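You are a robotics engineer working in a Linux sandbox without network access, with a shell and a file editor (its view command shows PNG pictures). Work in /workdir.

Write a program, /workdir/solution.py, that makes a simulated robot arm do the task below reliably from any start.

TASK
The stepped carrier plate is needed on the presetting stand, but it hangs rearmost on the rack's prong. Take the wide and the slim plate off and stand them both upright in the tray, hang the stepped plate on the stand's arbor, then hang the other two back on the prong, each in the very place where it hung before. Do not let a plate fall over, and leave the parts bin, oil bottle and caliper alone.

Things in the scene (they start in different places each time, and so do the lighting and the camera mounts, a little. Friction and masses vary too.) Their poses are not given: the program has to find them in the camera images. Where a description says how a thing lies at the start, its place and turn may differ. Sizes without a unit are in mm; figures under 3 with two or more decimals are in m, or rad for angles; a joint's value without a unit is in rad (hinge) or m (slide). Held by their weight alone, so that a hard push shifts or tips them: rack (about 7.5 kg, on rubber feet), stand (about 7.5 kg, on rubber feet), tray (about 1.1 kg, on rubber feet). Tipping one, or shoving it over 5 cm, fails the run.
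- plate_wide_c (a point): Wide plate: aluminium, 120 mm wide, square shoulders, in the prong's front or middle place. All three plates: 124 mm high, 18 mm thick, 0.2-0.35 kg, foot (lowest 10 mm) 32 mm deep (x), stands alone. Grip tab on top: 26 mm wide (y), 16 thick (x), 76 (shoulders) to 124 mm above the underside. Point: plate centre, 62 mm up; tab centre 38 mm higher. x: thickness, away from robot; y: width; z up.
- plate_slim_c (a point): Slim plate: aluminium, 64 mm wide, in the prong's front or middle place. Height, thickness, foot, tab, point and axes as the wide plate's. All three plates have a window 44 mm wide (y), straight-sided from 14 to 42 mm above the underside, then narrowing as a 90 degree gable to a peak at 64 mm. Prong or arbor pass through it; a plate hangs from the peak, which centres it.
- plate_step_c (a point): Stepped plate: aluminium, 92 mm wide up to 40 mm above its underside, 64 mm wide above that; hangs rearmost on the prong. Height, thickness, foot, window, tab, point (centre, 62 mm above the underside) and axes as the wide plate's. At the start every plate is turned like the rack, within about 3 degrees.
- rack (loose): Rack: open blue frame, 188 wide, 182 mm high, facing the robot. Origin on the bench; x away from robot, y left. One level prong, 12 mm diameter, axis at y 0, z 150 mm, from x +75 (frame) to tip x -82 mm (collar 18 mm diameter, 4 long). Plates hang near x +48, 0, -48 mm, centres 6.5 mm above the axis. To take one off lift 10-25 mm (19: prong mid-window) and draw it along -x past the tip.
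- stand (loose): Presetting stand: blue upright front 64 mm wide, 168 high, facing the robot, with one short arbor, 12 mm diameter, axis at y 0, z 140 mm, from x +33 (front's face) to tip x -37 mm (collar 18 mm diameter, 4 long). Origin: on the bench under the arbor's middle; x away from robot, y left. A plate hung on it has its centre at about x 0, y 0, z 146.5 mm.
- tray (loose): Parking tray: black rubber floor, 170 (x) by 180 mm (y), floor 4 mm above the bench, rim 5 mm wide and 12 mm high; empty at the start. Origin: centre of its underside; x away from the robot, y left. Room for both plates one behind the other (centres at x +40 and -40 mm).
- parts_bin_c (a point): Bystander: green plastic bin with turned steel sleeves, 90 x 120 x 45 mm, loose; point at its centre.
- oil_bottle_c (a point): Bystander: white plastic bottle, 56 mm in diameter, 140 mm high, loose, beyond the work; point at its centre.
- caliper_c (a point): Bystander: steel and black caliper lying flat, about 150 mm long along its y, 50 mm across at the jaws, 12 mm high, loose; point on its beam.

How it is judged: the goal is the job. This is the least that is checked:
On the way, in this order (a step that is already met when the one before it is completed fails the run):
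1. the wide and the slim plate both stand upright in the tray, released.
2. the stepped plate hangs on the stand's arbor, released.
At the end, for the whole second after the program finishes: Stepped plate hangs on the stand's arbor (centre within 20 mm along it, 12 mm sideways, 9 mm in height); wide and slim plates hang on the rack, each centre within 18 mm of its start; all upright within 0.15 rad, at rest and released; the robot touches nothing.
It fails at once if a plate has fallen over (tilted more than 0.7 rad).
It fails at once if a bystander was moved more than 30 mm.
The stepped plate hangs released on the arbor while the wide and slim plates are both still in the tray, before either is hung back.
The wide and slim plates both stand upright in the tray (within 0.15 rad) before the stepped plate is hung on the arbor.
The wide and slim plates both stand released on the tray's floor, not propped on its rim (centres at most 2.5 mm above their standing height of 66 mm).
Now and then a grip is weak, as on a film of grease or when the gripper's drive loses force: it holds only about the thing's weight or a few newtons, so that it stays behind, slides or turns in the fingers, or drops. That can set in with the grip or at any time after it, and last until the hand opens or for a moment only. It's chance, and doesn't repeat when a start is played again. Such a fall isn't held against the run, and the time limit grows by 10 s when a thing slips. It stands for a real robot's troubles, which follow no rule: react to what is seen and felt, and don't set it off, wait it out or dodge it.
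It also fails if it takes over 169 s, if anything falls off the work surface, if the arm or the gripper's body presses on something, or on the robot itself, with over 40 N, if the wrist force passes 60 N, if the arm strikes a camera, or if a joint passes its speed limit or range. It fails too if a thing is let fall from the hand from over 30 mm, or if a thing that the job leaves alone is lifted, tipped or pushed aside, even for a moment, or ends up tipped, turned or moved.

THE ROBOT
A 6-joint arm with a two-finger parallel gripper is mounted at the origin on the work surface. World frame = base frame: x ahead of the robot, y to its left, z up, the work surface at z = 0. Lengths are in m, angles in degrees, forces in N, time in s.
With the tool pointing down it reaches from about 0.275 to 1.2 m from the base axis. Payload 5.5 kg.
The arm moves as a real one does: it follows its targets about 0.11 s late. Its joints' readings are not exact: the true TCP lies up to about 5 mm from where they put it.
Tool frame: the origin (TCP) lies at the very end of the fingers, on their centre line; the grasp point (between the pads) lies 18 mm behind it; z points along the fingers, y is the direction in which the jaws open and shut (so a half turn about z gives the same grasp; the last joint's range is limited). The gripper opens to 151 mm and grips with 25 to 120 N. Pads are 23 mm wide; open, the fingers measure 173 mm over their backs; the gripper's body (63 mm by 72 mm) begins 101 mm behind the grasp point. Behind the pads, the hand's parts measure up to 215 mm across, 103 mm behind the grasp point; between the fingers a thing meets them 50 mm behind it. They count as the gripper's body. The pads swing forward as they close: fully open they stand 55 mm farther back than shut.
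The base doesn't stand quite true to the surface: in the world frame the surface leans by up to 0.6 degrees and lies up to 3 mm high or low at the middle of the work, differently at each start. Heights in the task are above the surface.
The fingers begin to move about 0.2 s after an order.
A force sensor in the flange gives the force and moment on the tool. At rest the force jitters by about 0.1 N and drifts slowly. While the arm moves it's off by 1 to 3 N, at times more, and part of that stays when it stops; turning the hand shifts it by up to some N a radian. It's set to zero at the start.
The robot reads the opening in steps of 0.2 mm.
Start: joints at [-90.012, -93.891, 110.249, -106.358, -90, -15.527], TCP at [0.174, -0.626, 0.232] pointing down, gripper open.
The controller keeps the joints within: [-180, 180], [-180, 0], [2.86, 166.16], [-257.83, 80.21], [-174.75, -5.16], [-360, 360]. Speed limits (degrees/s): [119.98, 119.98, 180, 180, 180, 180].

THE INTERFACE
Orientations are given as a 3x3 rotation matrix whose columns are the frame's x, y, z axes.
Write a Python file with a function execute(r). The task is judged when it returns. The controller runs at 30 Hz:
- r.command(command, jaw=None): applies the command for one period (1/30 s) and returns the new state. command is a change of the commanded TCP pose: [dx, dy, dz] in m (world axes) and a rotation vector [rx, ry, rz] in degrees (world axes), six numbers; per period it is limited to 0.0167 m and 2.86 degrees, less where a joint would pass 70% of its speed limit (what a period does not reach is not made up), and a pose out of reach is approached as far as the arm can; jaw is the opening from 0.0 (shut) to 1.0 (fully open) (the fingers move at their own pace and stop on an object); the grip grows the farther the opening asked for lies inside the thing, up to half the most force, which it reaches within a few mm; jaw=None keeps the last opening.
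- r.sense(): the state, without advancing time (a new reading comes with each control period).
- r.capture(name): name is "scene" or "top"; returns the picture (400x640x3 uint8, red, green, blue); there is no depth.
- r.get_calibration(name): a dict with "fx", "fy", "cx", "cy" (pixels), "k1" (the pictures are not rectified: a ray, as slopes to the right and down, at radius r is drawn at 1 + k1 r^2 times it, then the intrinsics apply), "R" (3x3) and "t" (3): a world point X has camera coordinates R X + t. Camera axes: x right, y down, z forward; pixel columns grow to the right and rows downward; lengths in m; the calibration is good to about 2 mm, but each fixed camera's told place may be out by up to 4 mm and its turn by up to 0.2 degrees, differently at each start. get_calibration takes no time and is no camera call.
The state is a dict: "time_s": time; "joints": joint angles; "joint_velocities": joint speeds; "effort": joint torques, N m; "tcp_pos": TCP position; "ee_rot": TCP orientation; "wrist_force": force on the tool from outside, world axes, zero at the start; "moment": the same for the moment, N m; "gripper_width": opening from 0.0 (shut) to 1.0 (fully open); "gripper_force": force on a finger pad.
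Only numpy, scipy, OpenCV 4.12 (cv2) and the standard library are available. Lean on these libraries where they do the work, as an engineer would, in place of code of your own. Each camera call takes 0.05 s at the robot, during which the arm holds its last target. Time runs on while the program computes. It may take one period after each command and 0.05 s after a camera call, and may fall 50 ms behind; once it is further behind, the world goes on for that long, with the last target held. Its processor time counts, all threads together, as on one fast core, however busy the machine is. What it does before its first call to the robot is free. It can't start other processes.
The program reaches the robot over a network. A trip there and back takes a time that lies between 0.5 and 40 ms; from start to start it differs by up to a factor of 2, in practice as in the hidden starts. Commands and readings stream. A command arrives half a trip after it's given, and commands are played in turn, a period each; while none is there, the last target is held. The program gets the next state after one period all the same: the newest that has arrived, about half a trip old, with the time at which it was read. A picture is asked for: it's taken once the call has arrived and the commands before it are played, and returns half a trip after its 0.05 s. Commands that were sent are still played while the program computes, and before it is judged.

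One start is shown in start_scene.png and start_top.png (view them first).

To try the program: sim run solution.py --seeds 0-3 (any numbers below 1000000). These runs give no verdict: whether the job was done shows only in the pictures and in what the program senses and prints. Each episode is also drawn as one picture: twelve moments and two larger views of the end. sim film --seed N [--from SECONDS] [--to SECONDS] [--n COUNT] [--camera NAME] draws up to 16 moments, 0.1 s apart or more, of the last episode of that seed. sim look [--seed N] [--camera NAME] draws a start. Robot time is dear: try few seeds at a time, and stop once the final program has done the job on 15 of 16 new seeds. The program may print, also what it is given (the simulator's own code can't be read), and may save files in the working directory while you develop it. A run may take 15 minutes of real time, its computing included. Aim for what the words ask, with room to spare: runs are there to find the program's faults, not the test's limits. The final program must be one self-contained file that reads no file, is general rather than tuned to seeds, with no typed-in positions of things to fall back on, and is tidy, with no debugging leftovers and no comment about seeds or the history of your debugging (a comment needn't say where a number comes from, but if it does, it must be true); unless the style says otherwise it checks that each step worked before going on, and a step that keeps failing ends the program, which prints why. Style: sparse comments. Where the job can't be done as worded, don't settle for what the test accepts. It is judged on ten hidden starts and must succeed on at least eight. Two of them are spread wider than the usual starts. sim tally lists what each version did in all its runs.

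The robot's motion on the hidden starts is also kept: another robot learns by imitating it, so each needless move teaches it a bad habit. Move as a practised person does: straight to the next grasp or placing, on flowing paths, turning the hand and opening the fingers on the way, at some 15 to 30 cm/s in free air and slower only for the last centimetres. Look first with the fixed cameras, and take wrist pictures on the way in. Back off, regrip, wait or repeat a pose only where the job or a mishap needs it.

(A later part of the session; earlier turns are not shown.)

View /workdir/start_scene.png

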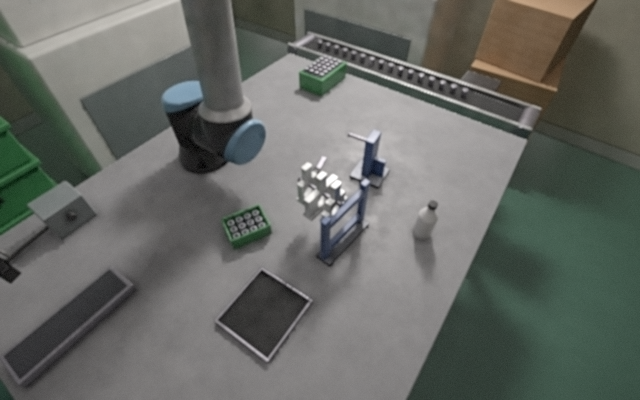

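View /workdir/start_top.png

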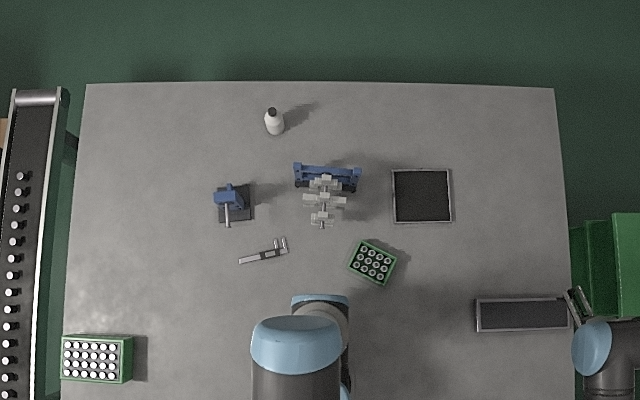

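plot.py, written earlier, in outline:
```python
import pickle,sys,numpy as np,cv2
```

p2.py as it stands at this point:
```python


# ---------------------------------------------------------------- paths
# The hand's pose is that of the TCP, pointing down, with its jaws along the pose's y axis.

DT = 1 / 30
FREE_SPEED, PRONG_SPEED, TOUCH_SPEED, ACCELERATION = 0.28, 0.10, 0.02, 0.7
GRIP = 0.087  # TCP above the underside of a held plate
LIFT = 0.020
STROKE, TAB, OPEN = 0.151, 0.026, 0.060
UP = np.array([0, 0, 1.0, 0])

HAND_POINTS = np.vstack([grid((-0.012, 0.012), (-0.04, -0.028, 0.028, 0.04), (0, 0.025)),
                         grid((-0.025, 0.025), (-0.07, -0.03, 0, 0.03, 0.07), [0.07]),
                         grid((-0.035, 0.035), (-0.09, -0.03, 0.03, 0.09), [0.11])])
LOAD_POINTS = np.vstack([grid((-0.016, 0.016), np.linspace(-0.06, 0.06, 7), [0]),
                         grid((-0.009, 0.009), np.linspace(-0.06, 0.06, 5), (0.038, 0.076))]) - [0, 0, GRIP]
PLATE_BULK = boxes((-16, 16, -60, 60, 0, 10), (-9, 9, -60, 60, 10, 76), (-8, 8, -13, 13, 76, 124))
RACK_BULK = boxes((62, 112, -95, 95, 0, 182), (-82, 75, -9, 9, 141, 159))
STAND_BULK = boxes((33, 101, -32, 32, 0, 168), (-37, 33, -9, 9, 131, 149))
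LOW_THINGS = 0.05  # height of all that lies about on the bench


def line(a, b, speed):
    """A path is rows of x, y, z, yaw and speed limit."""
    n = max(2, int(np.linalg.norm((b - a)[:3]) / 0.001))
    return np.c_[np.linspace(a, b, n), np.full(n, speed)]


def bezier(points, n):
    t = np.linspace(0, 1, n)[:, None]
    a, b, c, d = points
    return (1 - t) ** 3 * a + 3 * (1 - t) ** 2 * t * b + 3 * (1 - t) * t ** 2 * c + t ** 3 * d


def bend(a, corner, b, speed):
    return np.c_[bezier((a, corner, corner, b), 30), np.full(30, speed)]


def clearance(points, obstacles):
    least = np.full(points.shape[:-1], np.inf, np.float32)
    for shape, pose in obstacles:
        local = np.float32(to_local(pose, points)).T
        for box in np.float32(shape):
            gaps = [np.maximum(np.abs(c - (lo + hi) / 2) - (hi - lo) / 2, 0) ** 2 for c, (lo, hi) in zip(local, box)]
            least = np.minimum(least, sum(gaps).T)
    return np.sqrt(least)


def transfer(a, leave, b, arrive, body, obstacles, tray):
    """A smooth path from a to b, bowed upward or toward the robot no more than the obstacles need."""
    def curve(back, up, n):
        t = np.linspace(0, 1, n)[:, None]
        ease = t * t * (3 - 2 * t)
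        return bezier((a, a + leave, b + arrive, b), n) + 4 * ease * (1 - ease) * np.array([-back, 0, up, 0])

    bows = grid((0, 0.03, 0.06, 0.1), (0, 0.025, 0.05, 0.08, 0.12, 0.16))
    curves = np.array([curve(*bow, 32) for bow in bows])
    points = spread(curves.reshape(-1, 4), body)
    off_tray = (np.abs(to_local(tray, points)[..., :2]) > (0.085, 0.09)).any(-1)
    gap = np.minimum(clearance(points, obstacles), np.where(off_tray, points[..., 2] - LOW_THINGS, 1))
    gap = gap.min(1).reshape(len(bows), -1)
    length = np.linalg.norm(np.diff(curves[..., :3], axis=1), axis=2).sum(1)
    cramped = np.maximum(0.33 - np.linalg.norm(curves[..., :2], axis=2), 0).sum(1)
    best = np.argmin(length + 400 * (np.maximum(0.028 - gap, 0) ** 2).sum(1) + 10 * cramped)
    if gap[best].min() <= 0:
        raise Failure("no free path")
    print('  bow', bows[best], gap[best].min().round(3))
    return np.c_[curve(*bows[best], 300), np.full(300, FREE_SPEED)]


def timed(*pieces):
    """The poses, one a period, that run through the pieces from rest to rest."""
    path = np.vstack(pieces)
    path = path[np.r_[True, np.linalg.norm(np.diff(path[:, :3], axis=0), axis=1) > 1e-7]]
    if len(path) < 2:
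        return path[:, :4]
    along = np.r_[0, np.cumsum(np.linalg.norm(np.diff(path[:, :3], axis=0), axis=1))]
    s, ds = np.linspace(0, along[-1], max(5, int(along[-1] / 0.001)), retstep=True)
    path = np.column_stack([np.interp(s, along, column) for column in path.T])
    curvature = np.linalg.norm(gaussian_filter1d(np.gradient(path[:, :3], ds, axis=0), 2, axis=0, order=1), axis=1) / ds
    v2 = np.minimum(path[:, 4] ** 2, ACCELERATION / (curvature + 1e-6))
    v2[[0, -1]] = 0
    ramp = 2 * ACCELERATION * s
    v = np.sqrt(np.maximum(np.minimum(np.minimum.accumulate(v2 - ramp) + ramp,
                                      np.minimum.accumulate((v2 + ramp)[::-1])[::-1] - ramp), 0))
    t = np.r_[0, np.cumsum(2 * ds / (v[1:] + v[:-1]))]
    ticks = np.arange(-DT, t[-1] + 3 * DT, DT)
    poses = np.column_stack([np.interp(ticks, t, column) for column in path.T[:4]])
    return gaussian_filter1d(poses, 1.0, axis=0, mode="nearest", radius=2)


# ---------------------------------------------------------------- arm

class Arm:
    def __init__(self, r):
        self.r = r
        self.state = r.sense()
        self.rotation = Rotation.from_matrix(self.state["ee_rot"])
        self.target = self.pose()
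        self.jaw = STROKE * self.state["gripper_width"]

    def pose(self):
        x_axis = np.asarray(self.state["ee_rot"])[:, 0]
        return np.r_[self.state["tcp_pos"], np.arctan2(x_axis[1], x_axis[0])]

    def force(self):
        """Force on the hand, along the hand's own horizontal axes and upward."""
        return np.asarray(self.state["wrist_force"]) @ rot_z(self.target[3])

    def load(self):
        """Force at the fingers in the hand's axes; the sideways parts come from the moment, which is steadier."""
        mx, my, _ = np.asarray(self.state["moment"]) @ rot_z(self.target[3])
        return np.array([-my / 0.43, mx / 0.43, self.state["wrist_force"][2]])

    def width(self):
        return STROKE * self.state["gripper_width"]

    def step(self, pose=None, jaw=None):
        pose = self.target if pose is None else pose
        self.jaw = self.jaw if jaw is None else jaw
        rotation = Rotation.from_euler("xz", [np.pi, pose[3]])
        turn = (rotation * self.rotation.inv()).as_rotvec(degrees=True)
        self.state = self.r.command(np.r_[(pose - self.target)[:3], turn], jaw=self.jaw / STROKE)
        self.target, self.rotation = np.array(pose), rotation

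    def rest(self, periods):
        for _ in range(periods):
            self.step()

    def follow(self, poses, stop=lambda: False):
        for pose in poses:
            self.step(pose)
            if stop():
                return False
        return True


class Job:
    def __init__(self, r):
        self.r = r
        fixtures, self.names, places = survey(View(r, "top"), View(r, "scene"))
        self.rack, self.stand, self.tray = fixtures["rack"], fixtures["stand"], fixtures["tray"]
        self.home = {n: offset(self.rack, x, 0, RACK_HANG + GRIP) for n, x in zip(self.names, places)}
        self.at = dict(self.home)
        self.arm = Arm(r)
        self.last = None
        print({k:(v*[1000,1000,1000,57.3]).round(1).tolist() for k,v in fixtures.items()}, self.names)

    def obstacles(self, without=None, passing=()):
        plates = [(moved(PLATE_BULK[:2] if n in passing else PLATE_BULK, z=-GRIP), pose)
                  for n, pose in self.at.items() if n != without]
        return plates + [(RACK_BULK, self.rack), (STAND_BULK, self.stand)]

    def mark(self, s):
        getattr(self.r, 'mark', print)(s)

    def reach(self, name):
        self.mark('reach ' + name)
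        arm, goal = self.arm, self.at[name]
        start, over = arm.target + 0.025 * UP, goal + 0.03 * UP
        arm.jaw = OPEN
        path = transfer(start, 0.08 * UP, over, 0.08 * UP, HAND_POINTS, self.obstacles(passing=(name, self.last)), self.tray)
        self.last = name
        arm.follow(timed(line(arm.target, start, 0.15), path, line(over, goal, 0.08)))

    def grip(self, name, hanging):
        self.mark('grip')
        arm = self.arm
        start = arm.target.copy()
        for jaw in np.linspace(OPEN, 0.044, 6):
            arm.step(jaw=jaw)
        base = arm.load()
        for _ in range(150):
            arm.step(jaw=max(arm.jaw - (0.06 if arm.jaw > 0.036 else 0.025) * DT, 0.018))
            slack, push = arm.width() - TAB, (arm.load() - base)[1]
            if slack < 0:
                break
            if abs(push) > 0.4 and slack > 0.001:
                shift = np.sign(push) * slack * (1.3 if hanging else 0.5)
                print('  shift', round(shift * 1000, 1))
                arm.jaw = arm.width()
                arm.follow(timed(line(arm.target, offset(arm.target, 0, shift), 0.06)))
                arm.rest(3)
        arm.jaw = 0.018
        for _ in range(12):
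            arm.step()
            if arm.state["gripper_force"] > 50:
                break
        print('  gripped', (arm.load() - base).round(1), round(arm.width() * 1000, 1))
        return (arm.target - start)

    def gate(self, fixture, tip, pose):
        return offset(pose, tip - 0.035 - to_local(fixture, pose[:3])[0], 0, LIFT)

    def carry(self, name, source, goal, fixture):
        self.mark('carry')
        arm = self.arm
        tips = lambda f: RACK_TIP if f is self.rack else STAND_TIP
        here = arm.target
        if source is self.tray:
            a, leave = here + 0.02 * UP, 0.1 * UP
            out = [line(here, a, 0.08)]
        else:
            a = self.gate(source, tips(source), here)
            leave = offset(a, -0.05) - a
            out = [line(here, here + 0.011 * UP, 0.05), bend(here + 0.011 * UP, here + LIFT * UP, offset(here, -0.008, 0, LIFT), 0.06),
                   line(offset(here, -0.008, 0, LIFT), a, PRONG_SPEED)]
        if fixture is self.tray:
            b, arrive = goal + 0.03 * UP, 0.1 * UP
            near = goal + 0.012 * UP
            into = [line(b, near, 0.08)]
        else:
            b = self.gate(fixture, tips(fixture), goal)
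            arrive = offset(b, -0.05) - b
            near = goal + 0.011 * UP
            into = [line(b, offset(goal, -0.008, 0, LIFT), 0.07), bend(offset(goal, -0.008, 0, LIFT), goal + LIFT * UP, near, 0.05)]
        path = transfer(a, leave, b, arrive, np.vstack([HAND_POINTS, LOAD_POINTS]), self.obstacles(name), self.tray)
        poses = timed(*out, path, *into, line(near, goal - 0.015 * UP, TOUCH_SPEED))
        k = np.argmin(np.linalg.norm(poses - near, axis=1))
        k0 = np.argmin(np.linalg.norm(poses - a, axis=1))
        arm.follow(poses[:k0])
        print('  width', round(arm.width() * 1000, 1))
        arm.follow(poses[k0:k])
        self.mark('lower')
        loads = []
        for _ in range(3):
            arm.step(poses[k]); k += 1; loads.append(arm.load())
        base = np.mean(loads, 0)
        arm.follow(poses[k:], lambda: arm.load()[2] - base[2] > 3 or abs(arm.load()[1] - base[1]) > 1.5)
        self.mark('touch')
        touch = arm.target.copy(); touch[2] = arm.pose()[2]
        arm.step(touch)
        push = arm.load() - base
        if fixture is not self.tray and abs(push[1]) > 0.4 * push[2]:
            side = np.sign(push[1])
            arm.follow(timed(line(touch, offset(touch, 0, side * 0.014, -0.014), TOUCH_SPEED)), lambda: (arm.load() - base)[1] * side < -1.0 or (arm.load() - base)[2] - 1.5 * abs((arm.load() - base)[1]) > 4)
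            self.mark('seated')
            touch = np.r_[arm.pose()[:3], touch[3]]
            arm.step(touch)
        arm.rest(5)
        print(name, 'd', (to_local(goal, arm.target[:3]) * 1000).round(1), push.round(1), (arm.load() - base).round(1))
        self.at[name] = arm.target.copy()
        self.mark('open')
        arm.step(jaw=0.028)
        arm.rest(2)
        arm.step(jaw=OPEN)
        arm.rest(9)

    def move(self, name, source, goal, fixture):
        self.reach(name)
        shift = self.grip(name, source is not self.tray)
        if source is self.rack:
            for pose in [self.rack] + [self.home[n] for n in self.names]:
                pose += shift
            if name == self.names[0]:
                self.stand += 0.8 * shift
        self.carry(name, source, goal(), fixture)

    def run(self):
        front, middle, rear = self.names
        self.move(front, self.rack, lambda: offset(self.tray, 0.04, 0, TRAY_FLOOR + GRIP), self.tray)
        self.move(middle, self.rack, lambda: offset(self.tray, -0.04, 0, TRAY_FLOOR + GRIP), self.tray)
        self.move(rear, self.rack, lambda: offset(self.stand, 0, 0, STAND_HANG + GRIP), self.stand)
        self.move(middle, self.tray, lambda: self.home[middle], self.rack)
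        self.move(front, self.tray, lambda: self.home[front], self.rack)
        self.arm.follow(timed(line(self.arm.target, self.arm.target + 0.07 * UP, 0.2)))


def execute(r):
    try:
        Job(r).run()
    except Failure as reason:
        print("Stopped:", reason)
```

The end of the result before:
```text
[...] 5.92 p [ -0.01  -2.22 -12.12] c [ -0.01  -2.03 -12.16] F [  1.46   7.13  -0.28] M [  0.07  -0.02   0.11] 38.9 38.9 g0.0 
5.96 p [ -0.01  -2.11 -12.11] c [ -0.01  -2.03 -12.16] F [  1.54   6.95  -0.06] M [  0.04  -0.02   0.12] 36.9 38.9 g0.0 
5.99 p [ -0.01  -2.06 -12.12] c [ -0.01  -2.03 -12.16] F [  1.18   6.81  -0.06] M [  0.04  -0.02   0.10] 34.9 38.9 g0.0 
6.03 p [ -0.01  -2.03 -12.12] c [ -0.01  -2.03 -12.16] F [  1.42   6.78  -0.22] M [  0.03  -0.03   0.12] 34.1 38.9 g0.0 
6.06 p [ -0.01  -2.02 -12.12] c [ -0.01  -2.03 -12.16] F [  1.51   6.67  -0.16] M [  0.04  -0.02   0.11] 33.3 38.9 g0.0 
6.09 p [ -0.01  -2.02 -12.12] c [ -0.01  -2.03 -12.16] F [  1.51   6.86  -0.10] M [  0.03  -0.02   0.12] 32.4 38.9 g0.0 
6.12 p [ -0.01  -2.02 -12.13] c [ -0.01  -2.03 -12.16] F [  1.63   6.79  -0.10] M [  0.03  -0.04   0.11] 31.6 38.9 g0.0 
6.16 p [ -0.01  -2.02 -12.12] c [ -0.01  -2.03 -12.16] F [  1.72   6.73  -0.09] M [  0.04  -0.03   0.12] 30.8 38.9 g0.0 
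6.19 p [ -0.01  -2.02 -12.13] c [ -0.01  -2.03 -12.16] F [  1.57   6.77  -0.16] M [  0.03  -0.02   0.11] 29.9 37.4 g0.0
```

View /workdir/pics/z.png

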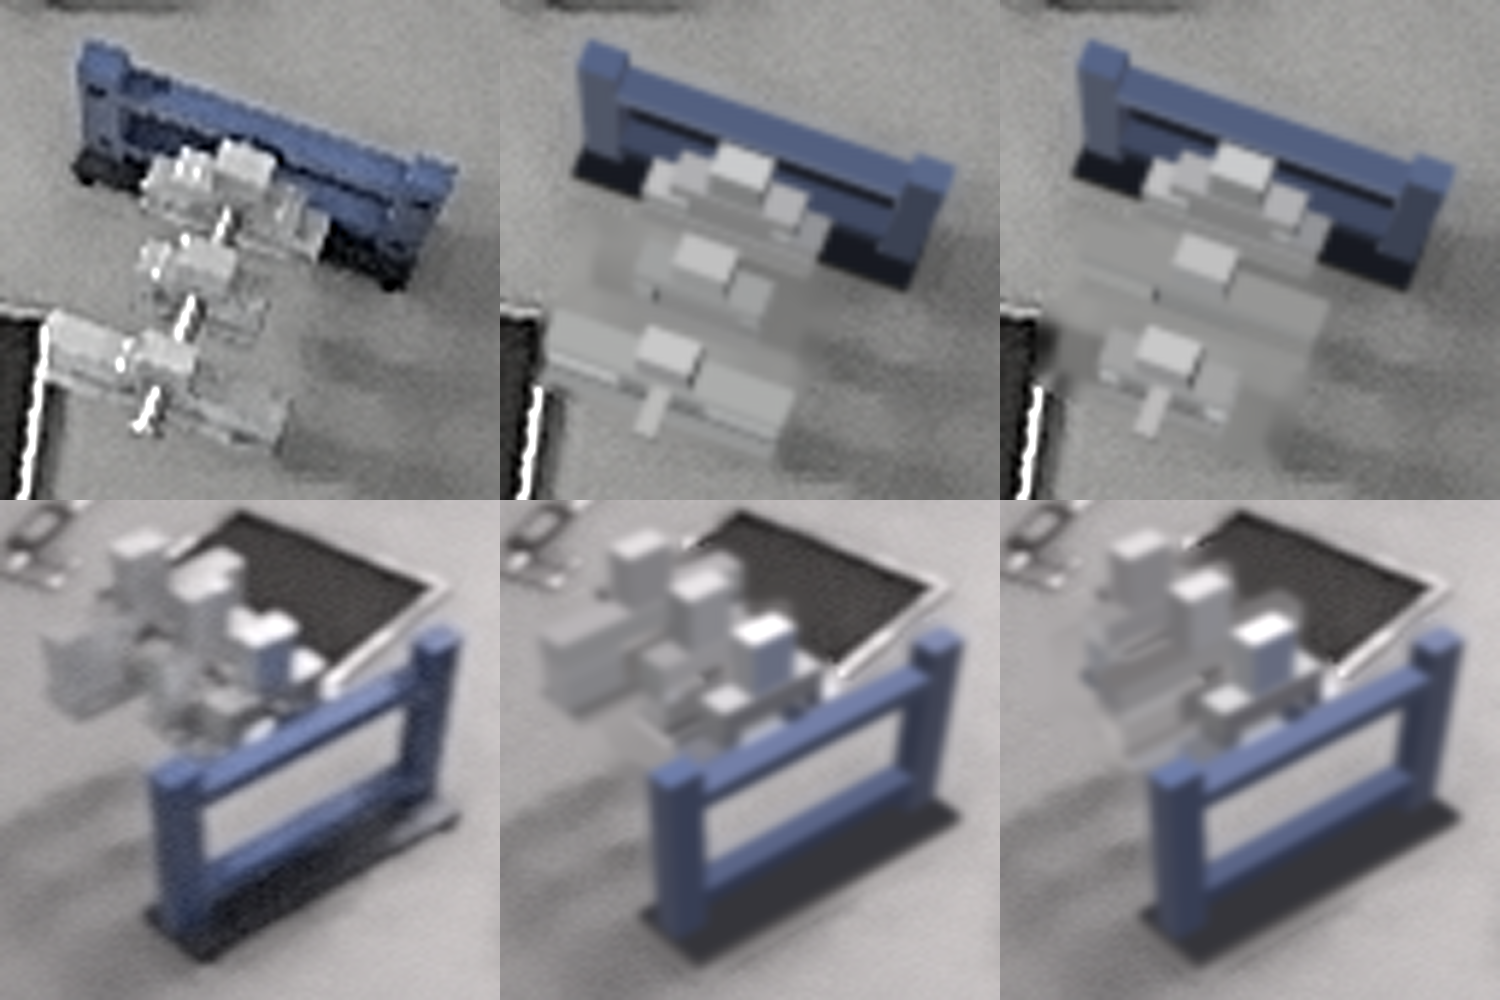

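```bash
cd /workdir; sed -i 's/WF={1,5/WF={1,2,5/' t4.py; python3 - <<'E'
s=open('p2.py').read()
a=s.index("    def grip(self"); b=s.index("    def gate(")
s=s[:a]+'''    def grip(self, name, hanging):
        self.mark('grip')
        arm = self.arm
        start = arm.target.copy()
        doubt = 0.012 if hanging and name == self.names[0] else 0.004
        loads, shift = [], 0
        for jaw in np.r_[np.arange(TAB + 2 * doubt, TAB + 0.002, -0.05 * DT), np.full(12, TAB + 0.002)]:
            arm.step(jaw=jaw)
            loads.append(arm.load())
            push = loads[-1][1] - np.mean(loads[2:7] or loads, 0)[1]
            if len(loads) > 7 and abs(push) > 0.14:
                shift = np.sign(push) * (arm.width() - TAB) / 2
                print('  shift', round(shift * 1000, 1), round(push,2))
                arm.jaw = TAB + 0.002
                arm.follow(timed(line(start, offset(start, 0, shift), 0.06)))
                break
            if arm.width() < TAB + 0.0025:
                break
        base = np.mean(loads[2:7], 0)
        arm.jaw = 0.018
        for _ in range(20):
            arm.step()
            if arm.state["gripper_force"] > 50:
                break
        print('  gripped', (arm.load() - base).round(1), round(arm.width() * 1000, 1), round(arm.state["gripper_force"]))
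        return (arm.target - start)

'''+s[b:]
s=s.replace("0.28, 0.10, 0.02, 0.7","0.28, 0.10, 0.015, 0.7")
s=s.replace("        print('  width', round(arm.width() * 1000, 1))\n        arm.follow(poses[k0:k])\n","""        seen=[]
        arm.follow(poses[k0:k], lambda: seen.append((arm.width()*1000, arm.state['gripper_force'], *arm.load())))
        seen=np.array(seen); print('  carry min', seen.min(0).round(1), 'max', seen.max(0).round(1))
""").replace("    print('  bow', bows[best], gap[best].min().round(3))\n","    if bows[best].any(): print('  bow', bows[best], gap[best].min().round(3))\n")
open('p2.py','w').write(s)
E
cat p1.py p2.py wrap.py > dev.py; sim run dev.py --seeds 1-6
```

```text
seed 1: ran (46.83 s, 0.79 s of it while the program computed)
  peaks (forces smoothed over 0.04 s; joint_speed as a share of its limit): {'wrist_N': 23.49, 'joint_speed': 0.31}
  printed:
    log 0055
    {'rack': [556.8, -213.9, -1.7, -2.8], 'stand': [650.1, 308.0, -1.6, -1.4], 'tray': [499.5, 96.2, -1.5, 0.5]} ('wide', 'slim', 'stepped')
      shift -7.1 -0.16
      gripped [-0.4 -1.   2.1] 24.1 60
      carry min [24.1 60.  -0.4 -0.7 -3.3] max [24.1 60.   0.4  0.8  0.5]
    wide d [-0.  -0.   0.7] [-4.3 -0.7 20.3] [-2.  -0.6  6. ]
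      shift -1.2 -0.3
      gripped [-1.8  1.4  3.9] 24.3 60
      carry min [24.1 60.  -0.3 -0.9 -4.1] max [24.1 60.   0.2  0.9 -1.4]
    slim d [-0.  -0.   1.4] [-4.   2.1 20.8] [-2.6  1.1  8.5]
      gripped [-1.5 -0.4  4.3] 24.3 60
      bow [0.   0.08] 0.026
      carry min [24.1 60.  -0.3 -0.7 -4.5] max [24.1 60.   0.4  0.8 -1.1]
    stepped d [ 0.   0.  -0.2] [-3.5 -0.6 12.6] [-0.2  0.1  3. ]
      gripped [-2.   1.2  5.4] 24.3 59
      bow [0.    0.025] 0.026
      carry min [24.1 60.  -0.2 -0.9 -4.9] max [24.1 60.   0.3  0.9 -0.9]
    slim d [-0.   0.   0.9] [-3.2  1.6 10.8] [0.1 0.5 3. ]
      gripped [-2.1 -0.3  5.4] 24.3 60
      bow [0.    0.025] 0.023
      carry min [24.1 59.9 -0.4 -0.7 -4.2] max [24.1 59.9  0.4  0.8  0.9]
    wide d [0.  0.2 0.3] [-2.5  3.6  8.5] [-0.8  2.7  6.7]
seed 2: ran (43.81 s, 0.61 s of it while the program computed)
  peaks (forces smoothed over 0.04 s; joint_speed as a share of its limit): {'wrist_N': 18.7, 'joint_speed': 0.35}
  printed:
    log d771
    {'rack': [528.0, 0.9, 0.7, -19.6], 'stand': [643.5, -292.9, 0.2, -8.1], 'tray': [464.2, 176.7, 1.0, -6.0]} ('wide', 'slim', 'stepped')
      shift -3.8 -0.33
      gripped [-0.7  0.2  2.9] 24.1 61
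      bow [0.03 0.  ] 0.026
      carry min [24.1 59.9 -0.7 -0.6 -3.2] max [24.1 60.   0.7  0.5 -0.7]
    wide d [0.  0.  2.3] [-2.6 -3.1 15.6] [-1.5 -1.3  5.2]
      gripped [-1.5 -0.7  4.4] 24.1 60
      carry min [24.1 60.  -0.4 -0.9 -4.3] max [24.1 60.   0.3  0.6 -0.9]
    slim d [0.  0.  1.7] [-3.  -2.1 17.7] [-2.1 -1.1  6.7]
      gripped [-1.7 -0.8  4.9] 24.1 60
      bow [0.06 0.  ] 0.026
      carry min [23.5 65.9 -0.6 -0.5 -4.7] max [23.5 66.   0.7  0.9 -1.9]
    stepped d [-0.  -3.6  6. ] [-0.6 -3.5  4.9] [-0.5  0.9  4.4]
      gripped [-2.  -1.4  5. ] 24.1 60
      carry min [24.1 60.  -0.3 -0.9 -4.7] max [24.1 60.1  0.4  0.7 -1.8]
    slim d [-0.  -0.   0.9] [-3.5 -1.  12.3] [ 0.3 -0.9  3.1]
      gripped [-1.8 -2.3  5.2] 24.1 60
      bow [0.03 0.  ] 0.026
      carry min [24.1 60.  -0.7 -0.6 -3.7] max [24.1 60.   0.8  0.5 -0.6]
    wide d [-0.  -0.   0.9] [-2.8 -0.3  9.5] [ 0.6 -0.2  2.3]
seed 3: ran (45.15 s, 0.72 s of it while the program computed)
  peaks (forces smoothed over 0.04 s; joint_speed as a share of its limit): {'wrist_N': 21.0, 'joint_speed': 0.36}
  printed:
    log f126
    {'rack': [518.4, -283.7, 0.1, -16.5], 'stand': [530.8, 276.3, -0.4, -7.7], 'tray': [602.2, -62.2, -0.1, 0.7]} ('slim', 'wide', 'stepped')
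      shift -3.0 -0.2
      gripped [-1.7  0.3  2.6] 23.9 60
      bow [0.06 0.  ] 0.026
      carry min [23.9 60.1 -0.8 -0.7 -5. ] max [23.9 60.1  0.9  0.3 -2.6]
    slim d [0.  0.  3.9] [-2.5  0.4 15. ] [-1.7  0.4  5.3]
      gripped [-1.6 -0.1  3.6] 24.1 60
      bow [0.03 0.  ] 0.026
      carry min [24.1 60.  -0.7 -0.8 -3.7] max [24.1 60.   0.7  0.4 -0.9]
    wide d [0.  0.  2.2] [-3.1  2.9 18.2] [-1.5  0.8  4.6]
      gripped [-2.   0.2  5. ] 24.1 60
      carry min [24.1 60.  -0.1 -0.9 -4.4] max [24.1 60.1  0.4  0.9 -1.3]
    stepped d [0.1 2.7 2.2] [-0.7  3.3  3.9] [-0.6 -2.   4.8]
      gripped [-1.8  2.3  6. ] 24.1 60
      bow [0.03 0.  ] 0.023
      carry min [23.9 60.  -0.7 -0.8 -4.1] max [23.9 60.   0.8  0.5 -0.9]
    wide d [0.  0.  1.3] [-1.5 -0.9  6.7] [-0.  -0.8  0.8]
      gripped [-1.3  0.1  3.8] 23.9 60
      bow [0.06 0.  ] 0.026
      carry min [23.9 60.1 -0.8 -0.7 -4.8] max [23.9 60.1  1.   0.3 -1.9]
    slim d [-0.  -0.   1.4] [-1.5 -1.2  6. ] [ 0.2 -1.1  1.4]
seed 4: ran (47.59 s, 0.5 s of it while the program computed)
  peaks (forces smoothed over 0.04 s; joint_speed as a share of its limit): {'wrist_N': 19.36, 'joint_speed': 0.35}
  printed:
    log 2c0d
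    {'rack': [524.0, 100.5, 0.6, 21.5], 'stand': [548.7, -193.5, 0.6, -6.3], 'tray': [542.8, 355.3, 0.6, -0.8]} ('slim', 'wide', 'stepped')
      shift -2.2 -3.11
      gripped [-0.5 -3.3  4.5] 24.3 60
      bow [0.06 0.  ] 0.026
      carry min [24.3 58.8 -0.3 -1.  -4. ] max [24.3 58.8  1.1  0.5 -1.5]
    slim d [-0.  -0.   1.8] [-1.9 -3.2 14.4] [-1.1 -3.2  5.2]
      bow [0.03 0.  ] 0.029
      shift -1.8 -1.7
      gripped [ 0.  -1.1  3.3] 24.1 59
      bow [0.03 0.  ] 0.025
      carry min [24.1 59.3 -0.1 -1.  -3.3] max [24.1 59.4  0.9  0.6 -0.8]
    wide d [-0.  -0.   1.9] [-2.7 -5.3 16.6] [-1.9 -2.3  6.6]
      shift -1.8 -0.91
      gripped [-1.3  0.7  4.7] 24.1 60
      carry min [24.1 60.   0.1 -1.  -3.9] max [24.1 60.   0.8  0.6 -1.4]
    stepped d [ 0.1 -3.2  1.1] [-0.4 -3.2  5.3] [-0.4  1.4  4.8]
      shift -1.8 -8.52
      gripped [-1.5 -3.5  5. ] 24.1 59
      bow [0.03 0.  ] 0.023
      carry min [24.1 59.9 -0.2 -1.  -3.7] max [24.1 60.   0.9  0.6 -0.5]
    wide d [-0.  0.  2.] [-3.5  1.2 12.3] [ 0.4 -0.   2.2]
      shift -4.5 -3.06
      gripped [-1.7 -3.5  4.5] 24.3 60
      bow [0.06 0.  ] 0.023
      carry min [24.1 60.  -0.3 -1.  -4.7] max [24.1 60.   1.2  0.4 -1.4]
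    slim d [0.  0.  2.3] [-2.7  0.8  8.9] [0.6 0.1 2.3]
seed 5: ran (53.83 s, 0.49 s of it while the program computed)
  peaks (forces smoothed over 0.04 s; joint_speed as a share of its limit): {'wrist_N': 14.54, 'joint_speed': 0.39}
  printed:
    log a77e
    {'rack': [544.2, 304.2, 0.2, -15.9], 'stand': [673.1, -20.7, -0.5, -7.9], 'tray': [425.9, -177.6, -0.6, -4.6]} ('wide', 'slim', 'stepped')
      gripped [-0.4 -3.4  3.8] 24.3 61
      bow [0.03 0.  ] 0.023
      carry min [24.1 59.9 -0.5 -1.3 -4.5] max [24.1 60.   0.1  0.5 -0.8]
    wide d [-0.  -0.  -1.4] [-0.8 -0.2 11.4] [-0.9  0.8  4.8]
      gripped [-0.4 -3.3  4.2] 24.1 60
      carry min [24.1 59.8 -0.5 -1.3 -4.6] max [24.1 59.9 -0.1  0.4 -1.1]
    slim d [ 0.  0. -2.] [-1.1  1.6 14.2] [-1.1  1.5  6.5]
      gripped [-0.7 -3.3  5.4] 24.1 59
      bow [0.06 0.  ] 0.026
      carry min [24.1 59.7 -0.7 -0.9 -4. ] max [24.1 59.8  0.3  0.4 -0.2]
    stepped d [ 0.1 -2.9 -1.5] [-0.7 -3.4  5.1] [0.3 0.6 2.5]
      shift -1.1 -1.28
      gripped [-1.2  0.   4.2] 24.1 60
      bow [0.   0.05] 0.025
      carry min [24.1 60.  -0.5 -1.4 -3.9] max [24.1 60.   0.2  0.4 -0.7]
    slim d [ 0.  -1.2  1. ] [-1.2 -4.4  7. ] [-0.4 -0.   3.6]
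      shift -1.1 -1.62
      gripped [-1.9  1.6  6.3] 24.3 60
      bow [0.03 0.05] 0.025
      carry min [24.1 60.  -0.5 -1.3 -4.6] max [24.1 60.1  0.1  0.4 -1.4]
    wide d [-0.  -1.6  1.3] [-0.9 -3.   4. ] [-0.1  1.3  3.4]
seed 6: ran (52.08 s, 0.52 s of it while the program computed)
  peaks (forces smoothed over 0.04 s; joint_speed as a share of its limit): {'wrist_N': 26.4, 'joint_speed': 0.39}
  printed:
    log ef74
    {'rack': [496.0, 200.7, 0.3, 11.7], 'stand': [559.0, 3.8, 0.3, -2.9], 'tray': [501.5, -329.5, 0.2, 6.1]} ('slim', 'wide', 'stepped')
      shift -2.9 -0.33
      gripped [-0.2 -0.2  3. ] 24.1 60
      carry min [24.1 59.9 -0.8 -0.9 -3.5] max [24.1 60.  -0.2  0.7 -0.4]
    slim d [-0.  0.  0.] [-0.   4.1 14.6] [-0.5  1.6  4.5]
      gripped [-1.  -2.   4.7] 24.3 60
      carry min [24.1 59.9 -0.6 -1.  -3.8] max [24.1 60.  -0.4  0.7 -0.2]
    wide d [0.  0.  0.5] [ 0.1  7.8 21.9] [-0.5  2.4  6.5]
      shift -1.1 -0.62
      gripped [-1.6  0.9  4.8] 24.3 60
      carry min [24.1 60.  -1.1 -0.8 -4.9] max [24.1 60.   0.2  0.7 -2.3]
    stepped d [-0.1 -1.5  0.1] [-0.6 -2.9  3.5] [-0.2  0.8  3.1]
      gripped [-1.6  4.2  8. ] 24.3 59
      bow [0.   0.05] 0.026
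      carry min [24.1 59.9 -0.6 -0.9 -3.6] max [24.1 60.  -0.2  0.7 -1.3]
    wide d [-0.  -0.   1.1] [-2.9  2.6 11.1] [0.5 2.  2.2]
      gripped [-1.5  3.3  7.1] 24.3 60
      bow [0.   0.05] 0.026
      carry min [24.1 60.  -0.7 -0.9 -4.2] max [24.1 60.  -0.1  0.7 -0.8]
    slim d [0.1 0.9 0.9] [-1.   3.8  4.9] [ 0.3 -0.7  2.4]
seed 1 drawn, picture: /workdir/pics/film_24_1.png
seed 2 drawn, picture: /workdir/pics/film_24_2.png
seed 3 drawn, picture: /workdir/pics/film_24_3.png
seed 4 drawn, picture: /workdir/pics/film_24_4.png
seed 5 drawn, picture: /workdir/pics/film_24_5.png
seed 6 drawn, picture: /workdir/pics/film_24_6.png
6 run
```

```bash
cd /workdir; python3 plot.py d771 18 28; python3 - <<'E'
from plot import *
for tag in ('2c0d','a77e','f126','ef74'):
    A,marks,_,_=load(tag); i=[i for i,m in marks if m=='grip'][0]
    print(tag,' '.join('%.1f:%.0f'%(A['gripper_width'][j]*151,(A['M'][j,0]-A['M'][i+2:i+7,0].mean())*1000) for j in range(i,i+26)))
    print('   g',A['gripper_force'][i:i+26].round(2))
E
```

View /workdir/pics/plot.png

View /workdir/pics/film_24_2.png

```text
2c0d 60.0:-18 60.0:7 60.0:-9 60.0:1 60.0:0 60.0:2 60.0:6 56.2:-1 51.1:-12 47.1:2 45.1:0 43.6:-19 41.8:-1 40.3:-3 38.5:2 37.0:1 35.2:-5 33.6:13 31.9:-10 30.3:-1339 28.8:-2039 28.5:-1796 28.5:-1741 28.5:-1661 28.5:-1416 28.5:-1664
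   g [ 0.    0.    0.    0.    0.    0.    0.    0.    0.    0.    0.    0.
  0.    0.    0.    0.    0.    0.    0.    2.39 12.21 15.07 15.16 15.11
 14.81 13.49]
a77e 60.0:-1 60.0:-16 60.0:1 60.0:10 60.0:-2 60.0:2 60.0:-11 56.2:-7 51.1:-9 47.1:-4 45.1:-14 43.6:-6 41.8:8 40.3:4 38.5:4 37.0:-2 35.2:-15 33.6:-6 31.9:9 30.3:-3 28.5:-5 28.1:-4 28.1:-10 28.1:-1 28.1:-4 28.1:4
   g [0. 0. 0. 0. 0. 0. 0. 0. 0. 0. 0. 0. 0. 0. 0. 0. 0. 0. 0. 0. 0. 0. 0. 0.
 0. 0.]
f126 60.0:-7 60.0:18 60.0:-1 60.0:-3 60.0:6 60.0:-3 60.0:1 57.3:11 52.2:-4 47.6:11 45.4:11 43.8:5 42.0:10 40.3:4 38.7:-2 37.0:-5 35.4:10 33.6:10 32.1:-86 30.3:-49 28.8:-91 28.1:-367 28.1:-200 28.1:-49 28.1:115 28.1:86
   g [0.   0.   0.   0.   0.   0.   0.   0.   0.   0.   0.   0.   0.   0.
 0.   0.   0.   0.   0.02 0.03 0.04 0.61 0.56 0.42 0.04 0.04]
ef74 60.0:1 60.0:1 60.0:3 60.0:-1 60.0:-1 60.0:0 60.0:-1 56.2:1 51.1:4 47.1:13 45.1:12 43.6:-5 41.8:-1 40.3:11 38.5:10 37.0:10 35.2:3 33.6:-7 31.9:-143 30.3:3 28.5:553 28.1:-500 28.1:-359 28.1:-104 28.1:42 28.1:61
   g [0.   0.   0.   0.   0.   0.   0.   0.   0.   0.   0.   0.   0.   0.
 0.   0.   0.   0.   0.08 0.   0.44 1.94 1.98 1.67 0.69 0.02]
```

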